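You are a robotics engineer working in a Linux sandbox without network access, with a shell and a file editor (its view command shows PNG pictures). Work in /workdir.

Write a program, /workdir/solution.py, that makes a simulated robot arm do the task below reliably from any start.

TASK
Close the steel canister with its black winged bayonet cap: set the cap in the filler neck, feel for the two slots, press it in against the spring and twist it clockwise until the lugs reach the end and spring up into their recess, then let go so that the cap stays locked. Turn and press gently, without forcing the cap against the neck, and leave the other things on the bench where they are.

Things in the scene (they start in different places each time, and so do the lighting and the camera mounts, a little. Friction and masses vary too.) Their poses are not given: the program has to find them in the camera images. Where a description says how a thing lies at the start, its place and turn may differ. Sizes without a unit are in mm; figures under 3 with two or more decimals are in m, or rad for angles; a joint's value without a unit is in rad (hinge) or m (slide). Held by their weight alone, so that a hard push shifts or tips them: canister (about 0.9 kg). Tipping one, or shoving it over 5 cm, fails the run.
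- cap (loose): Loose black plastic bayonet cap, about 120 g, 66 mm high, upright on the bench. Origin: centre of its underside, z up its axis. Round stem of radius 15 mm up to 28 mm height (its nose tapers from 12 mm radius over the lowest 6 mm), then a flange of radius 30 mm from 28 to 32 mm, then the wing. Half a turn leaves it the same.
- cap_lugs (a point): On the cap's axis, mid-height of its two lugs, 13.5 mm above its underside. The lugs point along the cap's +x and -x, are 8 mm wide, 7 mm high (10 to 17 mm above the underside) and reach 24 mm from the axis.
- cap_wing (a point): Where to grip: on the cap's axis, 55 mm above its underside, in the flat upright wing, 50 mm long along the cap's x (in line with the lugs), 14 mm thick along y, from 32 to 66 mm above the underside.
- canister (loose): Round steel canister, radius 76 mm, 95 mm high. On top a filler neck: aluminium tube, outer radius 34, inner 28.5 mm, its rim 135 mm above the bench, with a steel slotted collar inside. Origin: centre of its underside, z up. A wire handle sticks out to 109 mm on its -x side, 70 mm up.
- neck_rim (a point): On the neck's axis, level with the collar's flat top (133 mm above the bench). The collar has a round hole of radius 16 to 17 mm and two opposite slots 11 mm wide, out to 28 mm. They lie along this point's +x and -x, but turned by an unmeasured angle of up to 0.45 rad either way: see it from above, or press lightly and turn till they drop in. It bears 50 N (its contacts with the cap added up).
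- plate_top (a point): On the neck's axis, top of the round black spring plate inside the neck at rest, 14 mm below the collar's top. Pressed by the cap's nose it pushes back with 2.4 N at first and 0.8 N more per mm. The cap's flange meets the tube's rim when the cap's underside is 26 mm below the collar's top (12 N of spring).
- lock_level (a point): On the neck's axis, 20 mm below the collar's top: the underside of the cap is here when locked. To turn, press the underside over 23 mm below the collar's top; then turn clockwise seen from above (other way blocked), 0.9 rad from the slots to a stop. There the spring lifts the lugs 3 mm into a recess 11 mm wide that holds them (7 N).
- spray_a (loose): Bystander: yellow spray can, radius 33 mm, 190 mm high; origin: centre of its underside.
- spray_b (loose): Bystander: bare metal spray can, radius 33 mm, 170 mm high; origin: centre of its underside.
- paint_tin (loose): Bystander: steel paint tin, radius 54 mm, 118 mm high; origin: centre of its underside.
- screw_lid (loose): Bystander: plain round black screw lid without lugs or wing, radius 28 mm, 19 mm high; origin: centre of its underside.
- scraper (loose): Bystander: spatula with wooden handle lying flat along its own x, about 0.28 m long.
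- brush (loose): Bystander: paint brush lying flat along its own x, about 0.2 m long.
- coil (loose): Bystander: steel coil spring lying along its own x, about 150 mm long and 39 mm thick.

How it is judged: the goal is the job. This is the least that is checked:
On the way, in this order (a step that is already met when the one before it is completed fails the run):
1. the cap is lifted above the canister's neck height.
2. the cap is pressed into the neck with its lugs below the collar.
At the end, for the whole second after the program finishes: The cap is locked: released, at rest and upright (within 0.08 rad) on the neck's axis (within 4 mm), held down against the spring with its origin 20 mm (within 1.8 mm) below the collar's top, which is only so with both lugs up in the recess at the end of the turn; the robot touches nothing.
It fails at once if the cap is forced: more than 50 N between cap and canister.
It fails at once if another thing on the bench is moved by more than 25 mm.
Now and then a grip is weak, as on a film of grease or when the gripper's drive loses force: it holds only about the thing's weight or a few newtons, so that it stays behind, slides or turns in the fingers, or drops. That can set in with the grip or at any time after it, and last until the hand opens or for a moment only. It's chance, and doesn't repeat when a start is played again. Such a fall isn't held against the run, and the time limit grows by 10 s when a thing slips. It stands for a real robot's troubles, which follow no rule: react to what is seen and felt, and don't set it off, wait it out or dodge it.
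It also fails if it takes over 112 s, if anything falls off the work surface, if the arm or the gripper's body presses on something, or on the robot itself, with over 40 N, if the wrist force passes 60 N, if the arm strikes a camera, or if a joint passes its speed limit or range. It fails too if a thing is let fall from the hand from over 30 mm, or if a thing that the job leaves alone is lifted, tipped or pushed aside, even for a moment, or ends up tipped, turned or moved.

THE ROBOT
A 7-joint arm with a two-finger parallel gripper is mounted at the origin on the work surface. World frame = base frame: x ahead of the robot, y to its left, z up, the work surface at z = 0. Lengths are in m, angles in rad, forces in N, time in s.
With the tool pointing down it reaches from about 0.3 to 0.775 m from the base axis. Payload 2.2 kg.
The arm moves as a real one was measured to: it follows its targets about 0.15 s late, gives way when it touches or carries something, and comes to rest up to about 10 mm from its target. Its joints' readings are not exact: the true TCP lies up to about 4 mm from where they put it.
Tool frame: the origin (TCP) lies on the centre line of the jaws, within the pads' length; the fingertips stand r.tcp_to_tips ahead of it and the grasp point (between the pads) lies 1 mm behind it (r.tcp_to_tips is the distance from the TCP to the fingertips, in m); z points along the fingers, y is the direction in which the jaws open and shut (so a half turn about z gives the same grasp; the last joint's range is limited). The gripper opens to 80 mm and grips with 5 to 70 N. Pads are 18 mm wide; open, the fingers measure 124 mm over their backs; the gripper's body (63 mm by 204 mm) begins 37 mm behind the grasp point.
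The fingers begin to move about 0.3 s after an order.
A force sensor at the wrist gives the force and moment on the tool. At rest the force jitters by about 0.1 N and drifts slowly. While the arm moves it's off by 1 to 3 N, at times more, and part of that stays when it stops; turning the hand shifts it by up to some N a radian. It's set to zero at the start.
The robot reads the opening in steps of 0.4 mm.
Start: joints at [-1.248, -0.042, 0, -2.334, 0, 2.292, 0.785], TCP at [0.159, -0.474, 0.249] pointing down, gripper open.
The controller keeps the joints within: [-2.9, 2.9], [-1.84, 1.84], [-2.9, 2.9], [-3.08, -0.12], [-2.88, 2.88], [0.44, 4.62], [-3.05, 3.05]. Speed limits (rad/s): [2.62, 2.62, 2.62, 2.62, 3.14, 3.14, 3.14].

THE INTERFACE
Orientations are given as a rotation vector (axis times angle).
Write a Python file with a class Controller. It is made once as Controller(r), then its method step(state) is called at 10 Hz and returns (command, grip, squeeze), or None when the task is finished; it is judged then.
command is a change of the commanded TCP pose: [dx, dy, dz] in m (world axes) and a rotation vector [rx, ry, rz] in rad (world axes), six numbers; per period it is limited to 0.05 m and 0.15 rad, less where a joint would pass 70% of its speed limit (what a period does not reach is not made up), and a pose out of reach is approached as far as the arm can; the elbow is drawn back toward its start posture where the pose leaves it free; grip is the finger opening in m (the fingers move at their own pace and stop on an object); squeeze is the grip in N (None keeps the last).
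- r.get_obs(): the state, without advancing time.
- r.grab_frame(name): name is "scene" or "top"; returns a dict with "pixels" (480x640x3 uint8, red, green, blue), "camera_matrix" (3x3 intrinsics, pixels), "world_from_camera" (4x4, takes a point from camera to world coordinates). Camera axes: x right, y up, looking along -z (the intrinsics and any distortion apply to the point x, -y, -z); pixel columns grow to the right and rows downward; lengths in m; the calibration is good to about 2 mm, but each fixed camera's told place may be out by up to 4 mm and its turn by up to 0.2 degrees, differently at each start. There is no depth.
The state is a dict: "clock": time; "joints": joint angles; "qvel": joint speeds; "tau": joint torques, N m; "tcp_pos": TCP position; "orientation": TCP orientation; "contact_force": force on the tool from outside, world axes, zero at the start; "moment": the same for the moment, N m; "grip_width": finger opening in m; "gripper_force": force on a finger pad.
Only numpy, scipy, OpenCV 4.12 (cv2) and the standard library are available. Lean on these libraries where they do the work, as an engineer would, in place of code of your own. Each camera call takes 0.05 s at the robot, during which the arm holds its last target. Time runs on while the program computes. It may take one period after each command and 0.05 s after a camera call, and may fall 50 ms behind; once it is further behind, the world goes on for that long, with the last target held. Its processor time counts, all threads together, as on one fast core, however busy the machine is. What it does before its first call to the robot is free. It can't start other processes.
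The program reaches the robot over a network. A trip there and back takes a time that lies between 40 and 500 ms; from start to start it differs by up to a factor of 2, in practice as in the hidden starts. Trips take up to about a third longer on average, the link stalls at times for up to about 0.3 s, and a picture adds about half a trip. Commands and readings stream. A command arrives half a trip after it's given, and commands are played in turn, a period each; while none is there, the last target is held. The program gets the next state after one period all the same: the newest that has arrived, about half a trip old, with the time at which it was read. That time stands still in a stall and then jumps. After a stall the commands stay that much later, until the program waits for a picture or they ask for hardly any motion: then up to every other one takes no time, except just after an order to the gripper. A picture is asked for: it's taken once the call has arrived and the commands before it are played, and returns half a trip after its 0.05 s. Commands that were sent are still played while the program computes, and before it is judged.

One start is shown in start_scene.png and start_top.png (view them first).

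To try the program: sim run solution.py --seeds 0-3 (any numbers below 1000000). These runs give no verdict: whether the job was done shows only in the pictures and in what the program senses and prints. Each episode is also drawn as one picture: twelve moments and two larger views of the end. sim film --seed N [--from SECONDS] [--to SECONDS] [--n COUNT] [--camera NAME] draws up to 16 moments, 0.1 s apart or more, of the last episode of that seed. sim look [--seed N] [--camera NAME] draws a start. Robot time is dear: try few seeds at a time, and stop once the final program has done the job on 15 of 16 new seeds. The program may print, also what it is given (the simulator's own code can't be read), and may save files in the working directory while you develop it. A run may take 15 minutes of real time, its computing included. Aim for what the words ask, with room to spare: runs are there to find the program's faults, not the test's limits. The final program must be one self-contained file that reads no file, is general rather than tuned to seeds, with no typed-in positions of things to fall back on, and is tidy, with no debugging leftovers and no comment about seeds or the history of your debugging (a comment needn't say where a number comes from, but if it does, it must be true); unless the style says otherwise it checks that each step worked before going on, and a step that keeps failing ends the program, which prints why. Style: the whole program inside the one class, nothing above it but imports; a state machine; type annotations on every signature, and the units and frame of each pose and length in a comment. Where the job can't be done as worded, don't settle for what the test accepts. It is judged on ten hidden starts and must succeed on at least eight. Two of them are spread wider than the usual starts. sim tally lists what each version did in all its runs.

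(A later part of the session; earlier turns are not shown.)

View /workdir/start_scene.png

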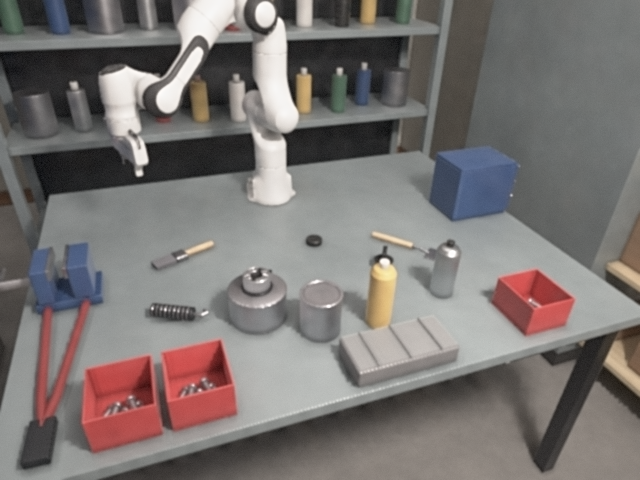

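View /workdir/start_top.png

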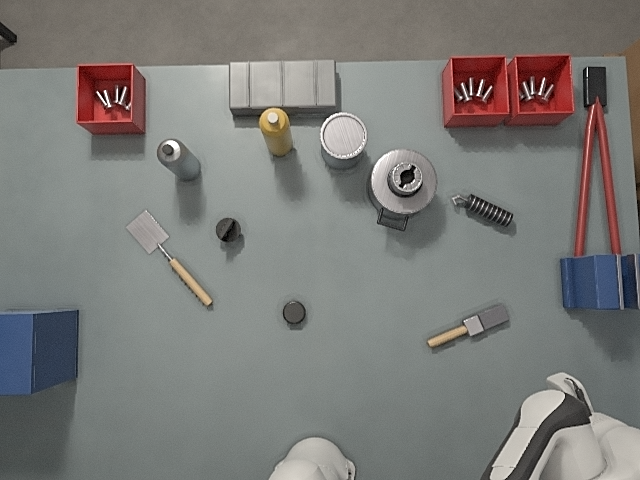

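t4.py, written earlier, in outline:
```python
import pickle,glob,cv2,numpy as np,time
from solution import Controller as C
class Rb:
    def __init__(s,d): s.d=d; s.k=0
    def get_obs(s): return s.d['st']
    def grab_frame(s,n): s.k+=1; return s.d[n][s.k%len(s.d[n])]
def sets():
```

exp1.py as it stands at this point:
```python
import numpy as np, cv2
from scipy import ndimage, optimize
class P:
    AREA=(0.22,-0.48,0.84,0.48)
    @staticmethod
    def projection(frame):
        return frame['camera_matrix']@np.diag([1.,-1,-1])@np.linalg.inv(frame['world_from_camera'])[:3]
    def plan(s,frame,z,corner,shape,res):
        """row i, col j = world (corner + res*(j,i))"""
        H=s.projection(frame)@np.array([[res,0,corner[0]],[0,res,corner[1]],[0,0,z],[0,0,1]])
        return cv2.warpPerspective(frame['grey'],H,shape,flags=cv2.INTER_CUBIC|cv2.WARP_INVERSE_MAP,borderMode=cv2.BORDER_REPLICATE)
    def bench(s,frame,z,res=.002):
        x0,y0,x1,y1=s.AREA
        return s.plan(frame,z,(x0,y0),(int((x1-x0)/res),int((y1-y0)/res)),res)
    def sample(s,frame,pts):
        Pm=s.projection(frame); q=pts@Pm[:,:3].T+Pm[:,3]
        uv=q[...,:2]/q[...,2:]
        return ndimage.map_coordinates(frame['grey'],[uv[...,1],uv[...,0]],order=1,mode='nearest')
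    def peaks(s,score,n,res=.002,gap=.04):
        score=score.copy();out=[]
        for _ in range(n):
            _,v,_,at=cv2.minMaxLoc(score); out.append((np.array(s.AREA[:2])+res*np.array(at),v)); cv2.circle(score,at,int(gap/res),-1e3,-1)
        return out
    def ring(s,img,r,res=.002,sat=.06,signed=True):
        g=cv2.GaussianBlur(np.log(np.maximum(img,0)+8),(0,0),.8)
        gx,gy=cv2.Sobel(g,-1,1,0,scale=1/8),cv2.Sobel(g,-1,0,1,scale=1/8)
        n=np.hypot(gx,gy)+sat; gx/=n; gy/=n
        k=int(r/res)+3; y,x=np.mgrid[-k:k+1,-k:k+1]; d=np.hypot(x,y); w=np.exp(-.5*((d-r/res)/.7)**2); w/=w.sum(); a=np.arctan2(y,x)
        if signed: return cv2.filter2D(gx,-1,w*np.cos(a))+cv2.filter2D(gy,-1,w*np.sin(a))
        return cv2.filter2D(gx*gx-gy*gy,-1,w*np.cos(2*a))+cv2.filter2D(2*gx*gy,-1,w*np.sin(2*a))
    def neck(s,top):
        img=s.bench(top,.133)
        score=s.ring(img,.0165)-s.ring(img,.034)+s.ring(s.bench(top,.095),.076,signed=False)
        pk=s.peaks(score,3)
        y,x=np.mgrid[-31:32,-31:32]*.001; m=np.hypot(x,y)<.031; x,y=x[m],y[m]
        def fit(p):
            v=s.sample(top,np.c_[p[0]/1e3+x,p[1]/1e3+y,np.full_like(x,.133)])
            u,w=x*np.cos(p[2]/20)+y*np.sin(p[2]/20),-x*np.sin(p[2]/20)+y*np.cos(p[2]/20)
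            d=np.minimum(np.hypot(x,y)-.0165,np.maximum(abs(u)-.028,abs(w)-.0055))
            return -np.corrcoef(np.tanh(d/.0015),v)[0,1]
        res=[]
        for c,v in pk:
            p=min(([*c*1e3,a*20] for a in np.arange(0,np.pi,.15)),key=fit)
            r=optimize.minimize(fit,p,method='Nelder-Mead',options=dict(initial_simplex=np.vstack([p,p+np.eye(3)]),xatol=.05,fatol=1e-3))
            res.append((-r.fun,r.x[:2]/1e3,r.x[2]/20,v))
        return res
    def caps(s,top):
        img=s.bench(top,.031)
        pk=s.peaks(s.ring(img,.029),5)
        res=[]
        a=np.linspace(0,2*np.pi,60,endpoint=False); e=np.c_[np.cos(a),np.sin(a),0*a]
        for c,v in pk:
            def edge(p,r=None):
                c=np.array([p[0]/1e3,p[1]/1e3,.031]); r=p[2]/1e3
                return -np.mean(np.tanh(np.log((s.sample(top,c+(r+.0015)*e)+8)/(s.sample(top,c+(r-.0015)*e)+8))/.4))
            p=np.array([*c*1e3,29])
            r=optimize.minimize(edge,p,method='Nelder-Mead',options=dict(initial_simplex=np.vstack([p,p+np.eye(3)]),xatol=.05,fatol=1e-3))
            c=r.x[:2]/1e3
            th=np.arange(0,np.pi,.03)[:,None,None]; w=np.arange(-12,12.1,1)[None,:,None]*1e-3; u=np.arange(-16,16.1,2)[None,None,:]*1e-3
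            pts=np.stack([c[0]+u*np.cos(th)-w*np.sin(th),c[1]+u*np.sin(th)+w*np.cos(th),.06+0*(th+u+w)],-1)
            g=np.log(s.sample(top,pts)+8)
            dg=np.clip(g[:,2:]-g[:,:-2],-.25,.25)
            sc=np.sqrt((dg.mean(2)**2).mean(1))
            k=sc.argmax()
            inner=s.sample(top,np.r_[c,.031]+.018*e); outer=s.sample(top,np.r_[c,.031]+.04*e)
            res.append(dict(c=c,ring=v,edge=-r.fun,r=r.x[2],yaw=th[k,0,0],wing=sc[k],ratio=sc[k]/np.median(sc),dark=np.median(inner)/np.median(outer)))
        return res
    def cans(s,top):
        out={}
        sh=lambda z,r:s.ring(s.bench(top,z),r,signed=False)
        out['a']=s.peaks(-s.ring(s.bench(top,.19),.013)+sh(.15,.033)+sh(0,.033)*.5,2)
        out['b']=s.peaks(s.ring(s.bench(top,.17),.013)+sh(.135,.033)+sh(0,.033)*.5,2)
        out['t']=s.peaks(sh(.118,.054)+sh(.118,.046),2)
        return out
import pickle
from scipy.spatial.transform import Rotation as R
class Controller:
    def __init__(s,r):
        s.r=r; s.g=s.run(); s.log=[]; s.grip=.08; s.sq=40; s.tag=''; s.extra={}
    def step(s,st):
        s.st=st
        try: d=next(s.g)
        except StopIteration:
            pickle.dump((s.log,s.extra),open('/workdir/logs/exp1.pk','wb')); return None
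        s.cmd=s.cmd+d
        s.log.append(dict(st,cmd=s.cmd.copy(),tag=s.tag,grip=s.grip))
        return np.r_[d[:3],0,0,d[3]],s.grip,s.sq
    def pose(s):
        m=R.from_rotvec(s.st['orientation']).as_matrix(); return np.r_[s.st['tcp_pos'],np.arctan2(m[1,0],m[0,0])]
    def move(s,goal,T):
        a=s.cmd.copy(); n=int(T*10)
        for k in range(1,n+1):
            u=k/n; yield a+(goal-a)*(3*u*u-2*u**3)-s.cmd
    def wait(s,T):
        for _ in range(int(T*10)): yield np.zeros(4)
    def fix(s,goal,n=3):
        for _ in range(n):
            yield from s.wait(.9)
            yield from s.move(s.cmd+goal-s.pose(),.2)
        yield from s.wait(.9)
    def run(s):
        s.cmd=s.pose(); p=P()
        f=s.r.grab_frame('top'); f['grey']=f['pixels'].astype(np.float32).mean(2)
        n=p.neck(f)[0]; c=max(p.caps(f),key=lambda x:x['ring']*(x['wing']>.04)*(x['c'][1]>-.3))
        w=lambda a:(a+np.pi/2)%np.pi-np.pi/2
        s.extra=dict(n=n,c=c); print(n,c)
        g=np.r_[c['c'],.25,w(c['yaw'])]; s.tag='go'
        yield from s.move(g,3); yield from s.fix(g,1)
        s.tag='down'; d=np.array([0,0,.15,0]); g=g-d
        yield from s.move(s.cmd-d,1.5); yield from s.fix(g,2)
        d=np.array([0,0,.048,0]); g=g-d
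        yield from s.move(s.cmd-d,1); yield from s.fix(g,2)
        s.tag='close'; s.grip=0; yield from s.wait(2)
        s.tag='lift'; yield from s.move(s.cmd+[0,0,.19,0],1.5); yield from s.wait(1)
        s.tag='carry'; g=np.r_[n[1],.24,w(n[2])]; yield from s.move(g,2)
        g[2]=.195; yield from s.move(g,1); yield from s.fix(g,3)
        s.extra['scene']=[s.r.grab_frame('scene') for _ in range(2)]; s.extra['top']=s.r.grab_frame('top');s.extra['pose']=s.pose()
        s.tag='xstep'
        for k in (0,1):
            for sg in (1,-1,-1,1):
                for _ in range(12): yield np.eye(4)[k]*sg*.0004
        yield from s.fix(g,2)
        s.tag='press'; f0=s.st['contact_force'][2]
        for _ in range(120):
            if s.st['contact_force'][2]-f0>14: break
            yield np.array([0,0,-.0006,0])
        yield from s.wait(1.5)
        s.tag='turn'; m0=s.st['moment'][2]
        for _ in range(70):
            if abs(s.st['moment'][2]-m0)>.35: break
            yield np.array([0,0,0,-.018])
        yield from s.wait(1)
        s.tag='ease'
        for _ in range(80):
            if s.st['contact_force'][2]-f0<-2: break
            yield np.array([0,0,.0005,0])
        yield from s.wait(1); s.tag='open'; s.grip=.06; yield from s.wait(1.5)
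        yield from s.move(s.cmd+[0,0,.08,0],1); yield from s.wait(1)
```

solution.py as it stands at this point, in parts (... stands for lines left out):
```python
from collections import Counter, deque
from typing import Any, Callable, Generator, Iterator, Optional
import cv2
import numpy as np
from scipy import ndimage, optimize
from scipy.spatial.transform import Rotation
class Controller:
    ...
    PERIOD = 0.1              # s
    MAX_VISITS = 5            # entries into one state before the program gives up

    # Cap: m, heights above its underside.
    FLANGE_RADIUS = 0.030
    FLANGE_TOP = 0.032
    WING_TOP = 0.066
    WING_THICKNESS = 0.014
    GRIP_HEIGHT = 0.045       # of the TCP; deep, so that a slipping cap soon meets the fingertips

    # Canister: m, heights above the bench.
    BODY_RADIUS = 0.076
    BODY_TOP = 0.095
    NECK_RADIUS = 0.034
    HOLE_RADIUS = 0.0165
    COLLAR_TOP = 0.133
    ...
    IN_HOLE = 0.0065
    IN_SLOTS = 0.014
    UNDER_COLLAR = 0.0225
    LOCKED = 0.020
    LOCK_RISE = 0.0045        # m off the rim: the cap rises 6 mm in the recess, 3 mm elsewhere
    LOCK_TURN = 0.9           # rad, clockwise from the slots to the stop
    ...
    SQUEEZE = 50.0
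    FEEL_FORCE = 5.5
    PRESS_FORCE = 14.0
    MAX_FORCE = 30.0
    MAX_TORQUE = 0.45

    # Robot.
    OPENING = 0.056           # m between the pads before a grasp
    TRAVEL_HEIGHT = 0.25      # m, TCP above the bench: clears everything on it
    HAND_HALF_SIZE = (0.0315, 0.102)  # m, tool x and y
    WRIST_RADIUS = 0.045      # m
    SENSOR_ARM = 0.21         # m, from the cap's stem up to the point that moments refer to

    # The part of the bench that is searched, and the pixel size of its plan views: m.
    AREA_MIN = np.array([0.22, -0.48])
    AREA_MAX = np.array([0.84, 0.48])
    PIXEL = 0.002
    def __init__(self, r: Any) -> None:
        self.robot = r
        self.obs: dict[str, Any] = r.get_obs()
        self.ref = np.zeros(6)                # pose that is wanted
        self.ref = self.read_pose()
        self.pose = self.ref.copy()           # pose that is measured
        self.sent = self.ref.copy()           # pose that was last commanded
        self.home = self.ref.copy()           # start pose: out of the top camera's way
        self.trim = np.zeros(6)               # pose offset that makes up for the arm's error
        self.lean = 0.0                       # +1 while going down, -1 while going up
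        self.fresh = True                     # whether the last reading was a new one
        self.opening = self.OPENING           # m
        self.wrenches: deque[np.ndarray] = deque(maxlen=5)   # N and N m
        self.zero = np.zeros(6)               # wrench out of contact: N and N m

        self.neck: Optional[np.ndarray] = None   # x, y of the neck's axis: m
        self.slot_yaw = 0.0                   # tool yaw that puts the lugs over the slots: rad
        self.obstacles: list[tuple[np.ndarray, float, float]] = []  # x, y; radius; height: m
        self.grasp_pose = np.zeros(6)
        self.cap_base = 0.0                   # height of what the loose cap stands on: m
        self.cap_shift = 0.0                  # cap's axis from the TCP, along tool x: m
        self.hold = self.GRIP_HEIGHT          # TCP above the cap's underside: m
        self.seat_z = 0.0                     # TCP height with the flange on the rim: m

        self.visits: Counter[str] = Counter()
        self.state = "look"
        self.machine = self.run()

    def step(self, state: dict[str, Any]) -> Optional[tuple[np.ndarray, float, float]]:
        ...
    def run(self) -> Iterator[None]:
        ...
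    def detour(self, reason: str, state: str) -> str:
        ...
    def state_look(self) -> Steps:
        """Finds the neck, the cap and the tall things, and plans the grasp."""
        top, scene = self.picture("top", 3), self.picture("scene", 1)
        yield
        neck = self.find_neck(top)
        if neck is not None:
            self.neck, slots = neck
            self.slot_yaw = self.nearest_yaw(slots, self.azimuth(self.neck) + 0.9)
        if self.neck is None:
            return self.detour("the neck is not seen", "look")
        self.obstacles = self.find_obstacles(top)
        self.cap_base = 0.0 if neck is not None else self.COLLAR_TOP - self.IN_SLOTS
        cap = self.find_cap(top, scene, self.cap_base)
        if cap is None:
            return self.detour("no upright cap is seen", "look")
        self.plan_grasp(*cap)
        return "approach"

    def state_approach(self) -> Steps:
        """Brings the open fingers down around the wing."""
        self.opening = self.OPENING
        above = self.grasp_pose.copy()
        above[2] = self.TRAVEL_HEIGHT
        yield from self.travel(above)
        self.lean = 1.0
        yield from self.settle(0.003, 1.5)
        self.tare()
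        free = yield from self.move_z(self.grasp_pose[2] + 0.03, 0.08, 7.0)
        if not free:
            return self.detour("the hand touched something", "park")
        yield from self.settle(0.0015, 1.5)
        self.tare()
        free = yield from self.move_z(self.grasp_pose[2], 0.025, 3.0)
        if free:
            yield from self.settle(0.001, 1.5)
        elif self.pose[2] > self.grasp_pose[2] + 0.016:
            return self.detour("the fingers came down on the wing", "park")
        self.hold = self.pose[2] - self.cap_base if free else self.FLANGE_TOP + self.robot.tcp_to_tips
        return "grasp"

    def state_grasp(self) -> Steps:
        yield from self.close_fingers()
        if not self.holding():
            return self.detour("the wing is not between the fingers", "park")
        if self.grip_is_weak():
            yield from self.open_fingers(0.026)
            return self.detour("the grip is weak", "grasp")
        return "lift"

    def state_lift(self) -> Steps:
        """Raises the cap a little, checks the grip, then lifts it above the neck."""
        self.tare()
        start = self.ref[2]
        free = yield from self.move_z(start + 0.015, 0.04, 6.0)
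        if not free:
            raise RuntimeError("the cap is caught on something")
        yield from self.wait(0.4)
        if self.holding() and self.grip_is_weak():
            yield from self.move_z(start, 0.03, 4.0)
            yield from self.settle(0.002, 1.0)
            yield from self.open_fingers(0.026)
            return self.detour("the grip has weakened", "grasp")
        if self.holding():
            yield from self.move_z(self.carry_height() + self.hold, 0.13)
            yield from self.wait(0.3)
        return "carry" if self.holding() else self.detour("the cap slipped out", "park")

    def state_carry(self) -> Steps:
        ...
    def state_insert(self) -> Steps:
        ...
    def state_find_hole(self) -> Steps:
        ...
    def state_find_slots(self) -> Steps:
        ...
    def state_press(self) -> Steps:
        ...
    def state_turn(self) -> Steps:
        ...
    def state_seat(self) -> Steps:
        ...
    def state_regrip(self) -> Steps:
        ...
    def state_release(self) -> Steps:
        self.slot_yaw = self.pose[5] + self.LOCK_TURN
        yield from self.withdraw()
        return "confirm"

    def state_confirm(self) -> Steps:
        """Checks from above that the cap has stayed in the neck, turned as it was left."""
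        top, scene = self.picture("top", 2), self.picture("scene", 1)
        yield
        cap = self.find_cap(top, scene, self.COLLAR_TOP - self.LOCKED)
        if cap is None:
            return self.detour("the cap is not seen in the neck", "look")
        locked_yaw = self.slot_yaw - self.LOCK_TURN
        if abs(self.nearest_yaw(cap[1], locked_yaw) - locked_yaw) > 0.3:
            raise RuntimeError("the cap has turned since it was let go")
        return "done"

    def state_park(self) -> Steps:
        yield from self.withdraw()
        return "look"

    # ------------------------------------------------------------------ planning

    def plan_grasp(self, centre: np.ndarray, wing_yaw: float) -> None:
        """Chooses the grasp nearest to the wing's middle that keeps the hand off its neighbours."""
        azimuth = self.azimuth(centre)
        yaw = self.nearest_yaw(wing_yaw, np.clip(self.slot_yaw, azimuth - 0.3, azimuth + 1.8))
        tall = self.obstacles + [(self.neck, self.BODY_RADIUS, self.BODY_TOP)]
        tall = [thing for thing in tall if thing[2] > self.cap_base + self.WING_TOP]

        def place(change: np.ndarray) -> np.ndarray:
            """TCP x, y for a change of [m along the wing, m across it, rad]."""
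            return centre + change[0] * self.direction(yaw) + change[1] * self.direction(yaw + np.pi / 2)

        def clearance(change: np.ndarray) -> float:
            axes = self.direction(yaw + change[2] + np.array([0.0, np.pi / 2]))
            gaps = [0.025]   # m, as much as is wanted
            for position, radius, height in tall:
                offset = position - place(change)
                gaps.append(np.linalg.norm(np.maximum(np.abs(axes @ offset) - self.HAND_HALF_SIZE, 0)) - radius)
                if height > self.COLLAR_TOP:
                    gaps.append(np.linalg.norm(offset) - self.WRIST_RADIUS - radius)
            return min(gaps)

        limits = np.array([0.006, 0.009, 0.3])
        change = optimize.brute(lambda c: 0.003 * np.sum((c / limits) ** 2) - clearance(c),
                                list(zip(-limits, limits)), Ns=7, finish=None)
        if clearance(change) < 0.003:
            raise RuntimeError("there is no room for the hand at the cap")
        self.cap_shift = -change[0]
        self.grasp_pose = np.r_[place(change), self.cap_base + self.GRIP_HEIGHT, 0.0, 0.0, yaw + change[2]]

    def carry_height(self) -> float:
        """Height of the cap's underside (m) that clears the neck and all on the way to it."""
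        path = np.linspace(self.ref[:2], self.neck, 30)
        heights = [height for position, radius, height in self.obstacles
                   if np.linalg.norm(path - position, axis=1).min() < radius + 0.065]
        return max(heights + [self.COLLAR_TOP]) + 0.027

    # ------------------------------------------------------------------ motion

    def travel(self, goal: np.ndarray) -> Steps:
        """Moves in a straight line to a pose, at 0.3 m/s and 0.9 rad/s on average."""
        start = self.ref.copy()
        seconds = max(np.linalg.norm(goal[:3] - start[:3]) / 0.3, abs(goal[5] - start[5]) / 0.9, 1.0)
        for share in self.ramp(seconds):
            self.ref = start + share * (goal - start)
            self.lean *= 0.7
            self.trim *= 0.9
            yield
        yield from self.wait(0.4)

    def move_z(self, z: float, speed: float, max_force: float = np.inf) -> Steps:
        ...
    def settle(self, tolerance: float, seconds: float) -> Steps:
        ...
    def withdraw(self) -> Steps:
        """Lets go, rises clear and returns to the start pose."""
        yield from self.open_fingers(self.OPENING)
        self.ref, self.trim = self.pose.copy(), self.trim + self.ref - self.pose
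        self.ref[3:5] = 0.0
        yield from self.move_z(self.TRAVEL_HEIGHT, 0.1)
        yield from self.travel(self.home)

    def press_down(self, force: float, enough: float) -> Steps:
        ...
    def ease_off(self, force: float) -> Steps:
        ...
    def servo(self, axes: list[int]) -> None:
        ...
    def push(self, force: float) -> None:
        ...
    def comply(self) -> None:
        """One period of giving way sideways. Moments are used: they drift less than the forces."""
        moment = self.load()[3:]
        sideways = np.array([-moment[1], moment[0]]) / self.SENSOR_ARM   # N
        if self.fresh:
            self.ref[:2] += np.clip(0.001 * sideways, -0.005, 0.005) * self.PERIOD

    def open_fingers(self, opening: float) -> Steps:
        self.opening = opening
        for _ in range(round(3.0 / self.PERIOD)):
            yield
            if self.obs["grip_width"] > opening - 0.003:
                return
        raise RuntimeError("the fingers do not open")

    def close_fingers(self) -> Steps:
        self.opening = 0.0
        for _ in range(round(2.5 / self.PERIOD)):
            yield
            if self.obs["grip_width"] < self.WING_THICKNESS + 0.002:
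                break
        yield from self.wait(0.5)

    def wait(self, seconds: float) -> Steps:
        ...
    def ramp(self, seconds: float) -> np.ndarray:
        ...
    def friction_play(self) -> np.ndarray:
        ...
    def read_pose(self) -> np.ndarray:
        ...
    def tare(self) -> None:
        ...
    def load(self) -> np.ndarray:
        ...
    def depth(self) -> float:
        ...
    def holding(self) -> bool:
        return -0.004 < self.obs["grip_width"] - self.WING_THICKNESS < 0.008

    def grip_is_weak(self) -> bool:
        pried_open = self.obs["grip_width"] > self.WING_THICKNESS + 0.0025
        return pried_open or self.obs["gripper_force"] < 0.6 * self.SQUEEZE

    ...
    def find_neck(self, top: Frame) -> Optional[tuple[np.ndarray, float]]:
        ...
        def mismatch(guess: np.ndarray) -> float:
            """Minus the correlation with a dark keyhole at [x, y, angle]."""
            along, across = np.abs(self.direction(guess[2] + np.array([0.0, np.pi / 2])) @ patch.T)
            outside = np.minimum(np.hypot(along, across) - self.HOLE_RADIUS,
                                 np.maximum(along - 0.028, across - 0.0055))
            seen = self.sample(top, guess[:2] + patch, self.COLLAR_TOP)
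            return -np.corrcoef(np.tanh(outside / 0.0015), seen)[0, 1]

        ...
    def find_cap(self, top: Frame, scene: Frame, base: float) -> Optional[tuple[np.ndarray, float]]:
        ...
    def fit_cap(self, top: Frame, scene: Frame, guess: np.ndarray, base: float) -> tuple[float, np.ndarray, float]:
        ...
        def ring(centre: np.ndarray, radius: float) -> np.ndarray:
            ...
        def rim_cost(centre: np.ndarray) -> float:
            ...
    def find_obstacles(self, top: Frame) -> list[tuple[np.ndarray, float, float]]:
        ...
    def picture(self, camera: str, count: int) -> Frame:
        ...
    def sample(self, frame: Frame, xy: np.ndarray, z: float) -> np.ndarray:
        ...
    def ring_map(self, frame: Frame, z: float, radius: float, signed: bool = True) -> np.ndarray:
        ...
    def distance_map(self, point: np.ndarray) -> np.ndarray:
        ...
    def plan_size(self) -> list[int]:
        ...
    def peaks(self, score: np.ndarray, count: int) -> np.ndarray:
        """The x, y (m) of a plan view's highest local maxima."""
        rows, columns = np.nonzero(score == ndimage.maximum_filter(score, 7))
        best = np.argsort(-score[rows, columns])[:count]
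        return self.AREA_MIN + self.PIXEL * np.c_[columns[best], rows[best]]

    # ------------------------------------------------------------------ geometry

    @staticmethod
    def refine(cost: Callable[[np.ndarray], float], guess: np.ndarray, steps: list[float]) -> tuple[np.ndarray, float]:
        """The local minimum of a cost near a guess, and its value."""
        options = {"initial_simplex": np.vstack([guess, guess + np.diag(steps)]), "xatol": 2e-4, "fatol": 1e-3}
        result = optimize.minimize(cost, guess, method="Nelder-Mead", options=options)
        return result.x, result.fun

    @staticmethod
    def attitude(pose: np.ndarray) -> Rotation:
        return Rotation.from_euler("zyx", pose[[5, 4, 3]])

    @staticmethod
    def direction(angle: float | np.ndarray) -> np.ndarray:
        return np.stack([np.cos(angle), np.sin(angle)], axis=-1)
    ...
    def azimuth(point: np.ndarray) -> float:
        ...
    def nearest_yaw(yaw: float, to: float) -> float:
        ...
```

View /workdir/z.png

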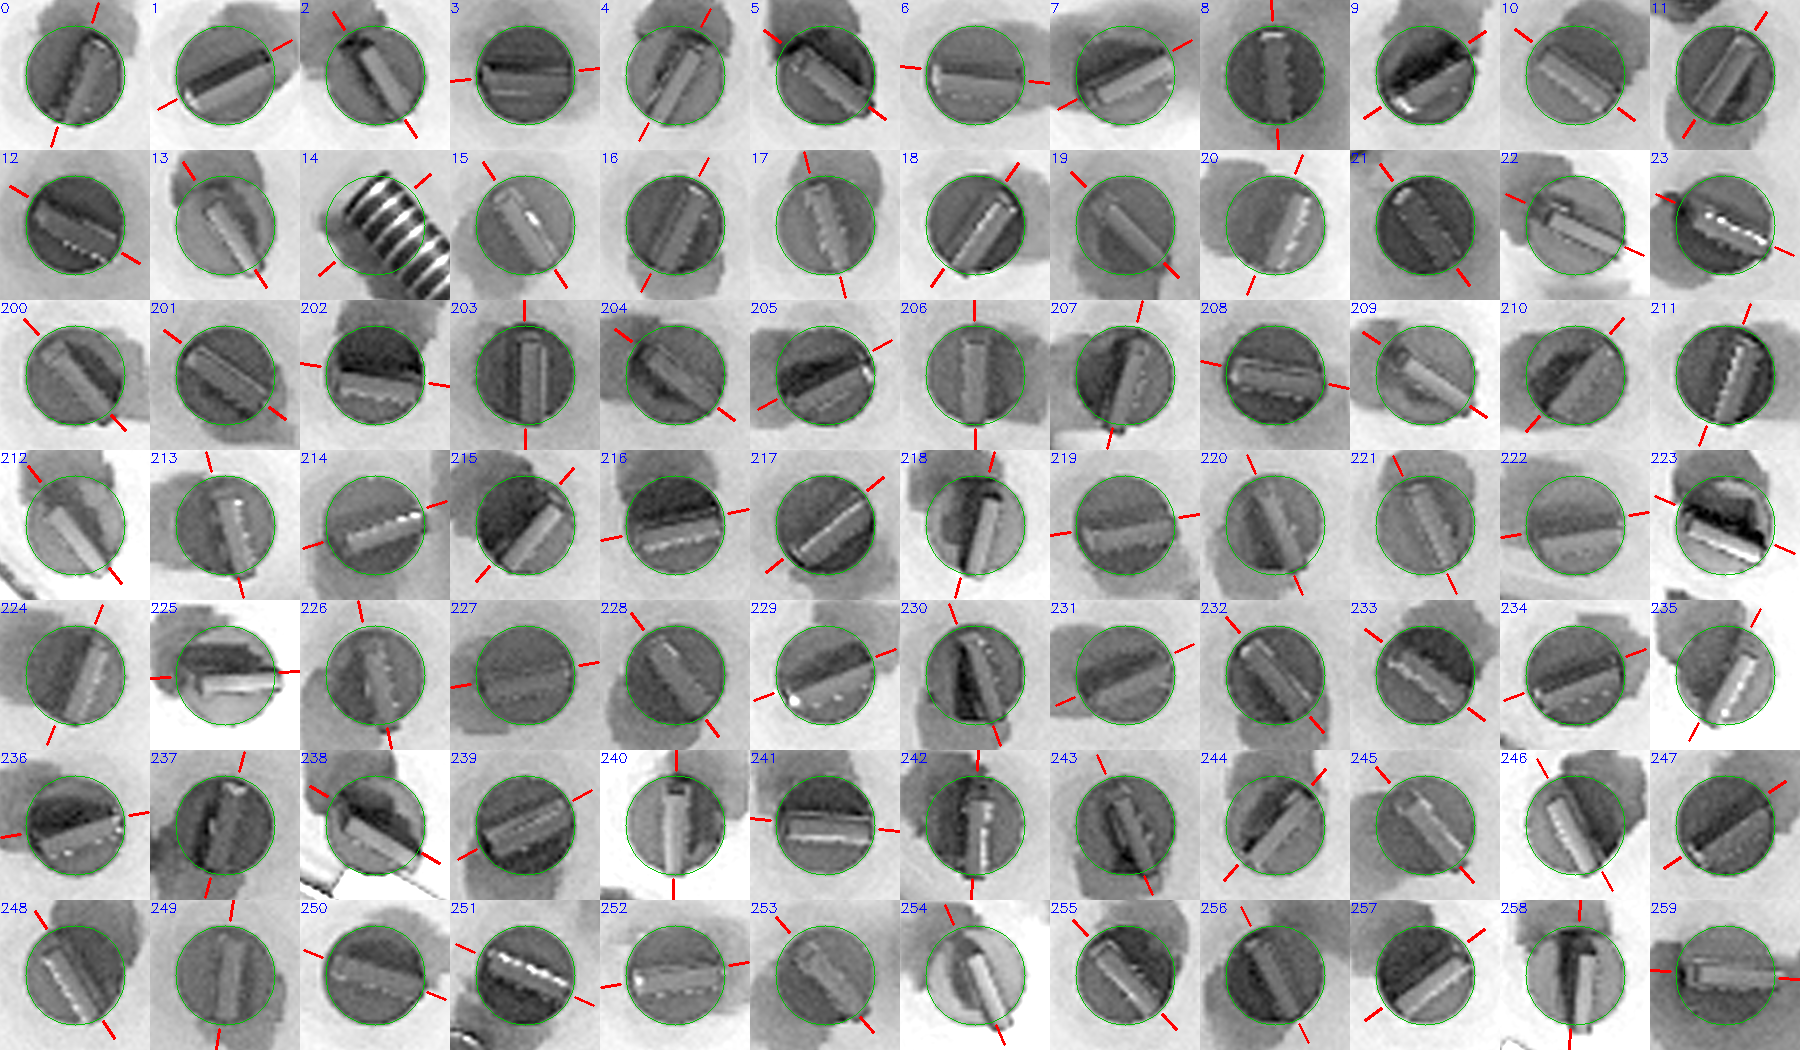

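```bash
cd /workdir; cat > t5.py <<'E'
from t4 import *
o=[]
for i,d in sets():
    if i not in(200,211,219,229,254,223): continue
    c=C(Rb(d)); top,sc=c.picture('top',2),c.picture('scene',1)
    c.neck=c.find_neck(top)[0]; ob=c.find_obstacles(top); cap=c.find_cap(top,sc,0)
    im=cv2.resize(d['top'][0]['pixels'][...,::-1],None,fx=2,fy=2,interpolation=cv2.INTER_CUBIC)
    def dr(xy,z,col):
        q=np.c_[xy,np.full(len(xy),z),np.ones(len(xy))]@top['projection'].T; cv2.polylines(im,[(q[:,:2]/q[:,2:]*2+.5).astype(np.int32)],True,col)
    for q,r,h in ob: dr(q+r*c.direction(np.linspace(0,6.3,30)),0,(0,0,255))
    a=c.direction(cap[1]+np.array([0,np.pi/2])); dr(cap[0]+(np.array([[1,1],[1,-1],[-1,-1],[-1,1]])*c.HAND_HALF_SIZE)@a,0,(0,255,0))
    o.append(im[160:620,240:860])
cv2.imwrite('z.png',np.vstack([np.hstack(o[:3]),np.hstack(o[3:])]))
E
python3 t5.py
```

View /workdir/z.png

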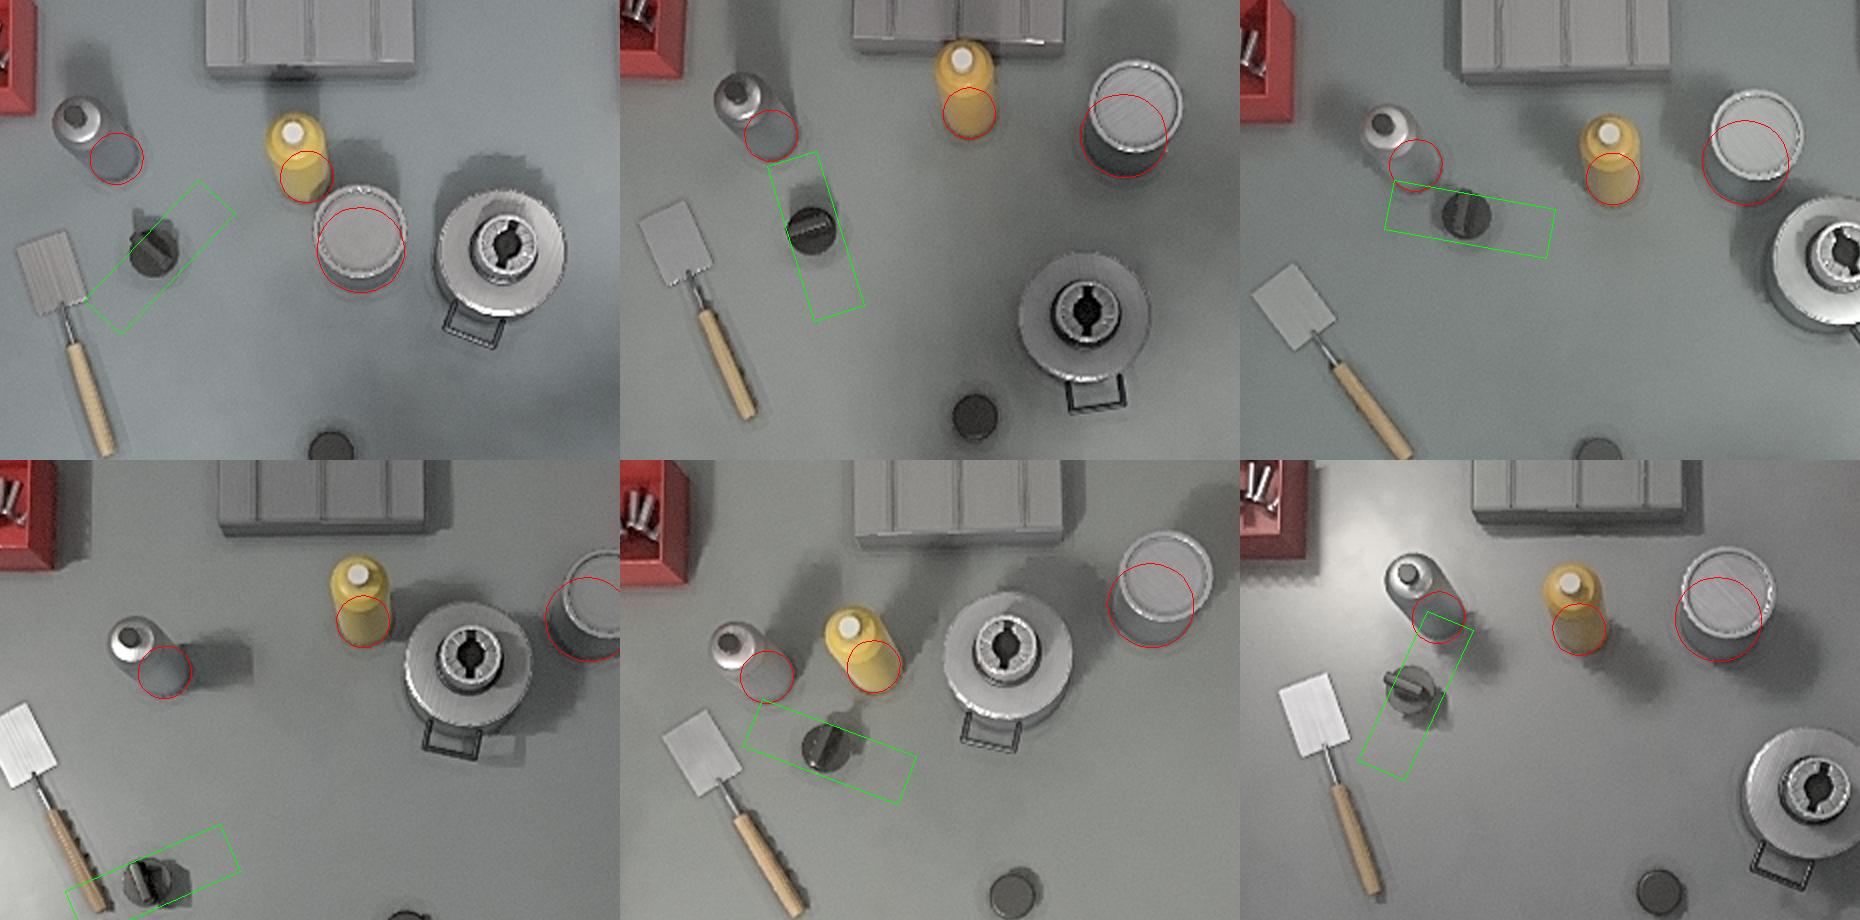

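```bash
cd /workdir; python3 - <<'E'
s=open('solution.py').read()
a=s.index('    def plan_grasp'); b=s.index('    def carry_height')
s=s[:a]+'''    def plan_grasp(self, centre: np.ndarray, wing_yaw: float) -> None:
        """Chooses the grasp: on the wing's faces, or on its ends if the hand has no room for that."""
        on_faces = self.fit_hand(centre, wing_yaw, np.array([0.006, 0.008, 0.1]))
        on_ends = self.fit_hand(centre, wing_yaw + np.pi / 2, np.array([0.002, 0.004, 0.05]))
        use_faces = on_faces[0] > min(0.018, on_ends[0] - 0.002)
        clearance, place, yaw = on_faces if use_faces else on_ends
        if clearance < 0.003:
            raise RuntimeError("there is no room for the hand at the cap")
        self.span = self.WING_THICKNESS if use_faces else self.WING_LENGTH
        self.wing_turn = 0.0 if use_faces else np.pi / 2

        # Of the yaws that are half turns apart, take those that keep the last joint in its range.
        self.slot_yaw = self.nearest_yaw(self.slots + self.wing_turn, self.azimuth(self.neck) + 0.9)
        yaw = self.nearest_yaw(yaw, np.clip(self.slot_yaw, *(self.azimuth(centre) + np.array([-0.3, 1.8]))))
        self.cap_shift = (centre - place) @ self.direction(yaw)

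        # Beside a can that is as tall as the hand's body will be low, hold the wing higher up.
        crowded = any(height > 0.18 and np.linalg.norm(position - self.neck) < radius + 0.12
                      for position, radius, height in self.obstacles)
        self.grasp_pose = np.r_[place, self.cap_base + self.GRIP_HEIGHT + 0.009 * crowded, 0.0, 0.0, yaw]

    def fit_hand(self, centre: np.ndarray, yaw: float, limits: np.ndarray) -> tuple[float, np.ndarray, float]:
        """Moves a grasp at x, y (m) and yaw away from its neighbours; returns clearance (m), x, y and yaw.

        The limits of the change are [m along tool x, m along tool y, rad].
        """
        things = self.obstacles + [(self.neck, self.BODY_RADIUS, self.BODY_TOP)]
        things = [thing for thing in things if thing[2] > self.cap_base + self.WING_TOP + 0.01]

        def clearance(change: np.ndarray) -> float:
            gaps = [0.025]   # m, as much as is wanted
            for position, radius, height in things:
                offset = position - centre - change[:2] @ self.axes(yaw)
                beyond = np.abs(self.axes(yaw + change[2]) @ offset) - self.HAND_HALF_SIZE
                gaps.append(np.linalg.norm(np.maximum(beyond, 0.0)) - radius)
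                if height > self.COLLAR_TOP:
                    gaps.append(np.linalg.norm(offset) - self.WRIST_RADIUS - radius)
            return min(gaps)

        best = optimize.brute(lambda change: 0.002 * np.sum((change / limits) ** 2) - clearance(change),
                              list(zip(-limits, limits)), Ns=5, finish=None)
        return clearance(best), centre + best[:2] @ self.axes(yaw), yaw + best[2]

'''+s[b:]
def rep(a,b,n=1):
    global s
    assert s.count(a)>=1,a
    s=s.replace(a,b)
rep('''            self.neck, slots = neck
            self.slot_yaw = self.nearest_yaw(slots, self.azimuth(self.neck) + 0.9)
''','''            self.neck, self.slots = neck
''')
rep('''        self.slot_yaw = 0.0   ''','''        self.slots = 0.0                      # direction of the slots: rad
        self.span = self.WING_THICKNESS       # size of the wing between the pads: m
        self.wing_turn = 0.0                  # the wing's direction from tool x: rad
        self.slot_yaw = 0.0   ''')
rep("    WING_THICKNESS = 0.014\n","    WING_THICKNESS = 0.014\n    WING_LENGTH = 0.050\n")
rep("    OPENING = 0.056           # m between the pads before a grasp\n","    MAX_OPENING = 0.080       # m\n")
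rep("self.opening = self.OPENING           # m","self.opening = self.MAX_OPENING       # m")
rep("        self.opening = self.OPENING\n","        self.opening = min(self.span + 0.042, self.MAX_OPENING)\n")
rep("open_fingers(self.OPENING)","open_fingers(0.03)")
rep("open_fingers(0.026)","open_fingers(0.012)")
rep('''    def open_fingers(self, opening: float) -> Steps:
        self.opening = opening
''','''    def open_fingers(self, gap: float) -> Steps:
        """Opens the fingers wider than the wing by a gap (m)."""
        self.opening = self.span + gap
''')
rep('> opening - 0.003','> self.opening - 0.003')
rep('< self.WING_THICKNESS + 0.002','< self.span + 0.002')
rep('self.obs["grip_width"] - self.WING_THICKNESS','self.obs["grip_width"] - self.span')
rep('> self.WING_THICKNESS + 0.0025','> self.span + 0.0025')
rep("self.slot_yaw = self.pose[5] + self.LOCK_TURN\n","self.slots = self.pose[5] + self.wing_turn + self.LOCK_TURN\n")
rep("locked_yaw = self.slot_yaw - self.LOCK_TURN","locked_yaw = self.slots - self.LOCK_TURN")
rep("np.abs(self.direction(guess[2] + np.array([0.0, np.pi / 2])) @ patch.T)","np.abs(self.axes(guess[2]) @ patch.T)")
rep('''    @staticmethod
    def azimuth''','''    @classmethod
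    def axes(cls, yaw: float) -> np.ndarray:
        """The level unit vectors along and across a yaw (rad), as rows."""
        return cls.direction(yaw + np.array([0.0, np.pi / 2]))

    @staticmethod
    def azimuth''')
open('solution.py','w').write(s)
E
cat > tail.py <<'E'

import pickle,time,os
Base=Controller
class Controller(Base):
    def __init__(s,r):
        s.log=[]; s.pics=[]; s.id=len(os.listdir('/workdir/logs')); s.last=None
        open('/workdir/logs/r%d.pk'%s.id,'wb').close(); print('log',s.id)
        super().__init__(r)
    def picture(s,c,n):
        f=super().picture(c,n); s.pics.append((s.obs['clock'],c,f['pixels'].round().astype(np.uint8),f['projection'])); return f
    def step(s,st):
        o=super().step(st)
        s.log.append(dict(st,pose=s.pose.copy(),ref=s.ref.copy(),sent=s.sent.copy(),tag=s.state,load=s.load(),depth=s.depth()))
        if s.state!=s.last:
            if s.last in('insert','press','turn','seat','grasp'):
                print('  %.1f end %s d %.1f turned %.2f off %s F %s Mz %.2f w %.1f gf %.0f'%(st['clock'],s.last,s.depth()*1e3,s.slot_yaw-s.pose[5],((s.pose[:2]-s.neck)*1e3).round(1) if s.last!='grasp' else '',s.load()[:3].round(1),s.load()[5],st['grip_width']*1e3,st['gripper_force']))
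            s.last=s.state
        if o is None or len(s.log)%100==0 and False:
            pickle.dump((s.log,s.pics),open('/workdir/logs/r%d.pk'%s.id,'wb'))
        return o
E
cat > show.py <<'E'
import pickle,sys,numpy as np
log,ex=pickle.load(open('logs/r%s.pk'%sys.argv[1],'rb')); k=int(sys.argv[2]); a=float(sys.argv[3]) if len(sys.argv)>3 else 0; b=float(sys.argv[4]) if len(sys.argv)>4 else 999
f=lambda v,s:' '.join(s%x for x in v)
for l in log[::k]:
    if not a<=l['clock']<=b: continue
    p=l['pose']*1e3
    print('%4.1f %-6s'%(l['clock'],l['tag'][-6:]),f(p[:3],'%.1f'),f(p[3:],'%.0f'),'|r',f(l['ref'][:3]*1e3-p[:3],'%.1f'),'|d %.1f'%(l['depth']*1e3),'|F',f(l['load'][:3],'%.1f'),'|M',f(l['load'][3:]*1e3,'%.0f'),'|%.1f %.0f'%(l['grip_width']*1e3,l['gripper_force']))
E
cat > go.sh <<'E'
cat solution.py tail.py $2 > dev.py; sim run dev.py --seeds $1
E
bash go.sh 1-2
```

```text
seed 1: ran (43.92 s, 0.17 s of it while the program computed)
  peaks (forces smoothed over 0.04 s; joint_speed as a share of its limit): {'wrist_N': 19.28, 'joint_speed': 0.49}
  printed:
    log 2
      11.7 end grasp d 133.9 turned 0.81 off  F [-0.1  0.   0.1] Mz -0.00 w 13.6 gf 50
    22.3 s, insert: the nose is on the collar; going to 'find_hole'.
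      22.3 end insert d 1.9 turned -0.00 off [-2.7  0.2] F [-1.1  0.1  5.6] Mz 0.01 w 13.6 gf 50
      26.3 end insert d 14.3 turned 0.00 off [-1.5 -9.1] F [ 0.5 -0.   0. ] Mz 0.00 w 13.6 gf 50
      29.0 end press d 28.0 turned -0.00 off [-2.3 -9. ] F [-4.8  1.1 19. ] Mz 0.01 w 13.6 gf 50
      33.9 end turn d 28.0 turned 0.95 off [-0.  -3.5] F [ 1.7 -0.5 11.9] Mz 0.14 w 13.6 gf 50
      37.2 end seat d 21.8 turned 0.94 off [ 0.1 -3.3] F [ 2.4 -1.8 -0.8] Mz -0.06 w 13.6 gf 50
    Done: the cap is locked.
seed 2: ran (47.33 s, 0.14 s of it while the program computed)
  peaks (forces smoothed over 0.04 s; joint_speed as a share of its limit): {'wrist_N': 19.25, 'joint_speed': 0.31}
  printed:
    log 1
      13.7 end grasp d 134.5 turned -1.07 off  F [-0.1 -0.1  0.1] Mz -0.00 w 13.6 gf 50
    24.8 s, insert: the nose is on the collar; going to 'find_hole'.
      24.8 end insert d 2.6 turned 0.00 off [-5.   1.7] F [-0.9  0.3  5. ] Mz 0.01 w 13.6 gf 50
      29.2 end insert d 15.3 turned 0.01 off [ 0.2 -4.6] F [ 2.1 -0.3  0.8] Mz -0.00 w 13.6 gf 50
      31.9 end press d 28.3 turned 0.01 off [ 0.3 -4.6] F [-3.7  1.7 17.8] Mz -0.00 w 13.6 gf 50
      36.8 end turn d 28.0 turned 0.96 off [-3.8 -7.7] F [-1.7 -1.8 14.9] Mz 0.23 w 13.6 gf 50
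      40.2 end seat d 21.9 turned 0.99 off [-3.6 -7.8] F [ 0.5 -1.6 -1.5] Mz 0.01 w 13.6 gf 50
    Done: the cap is locked.
seed 1 drawn, picture: /workdir/pics/film_27_1.png
seed 2 drawn, picture: /workdir/pics/film_27_2.png
2 run
```

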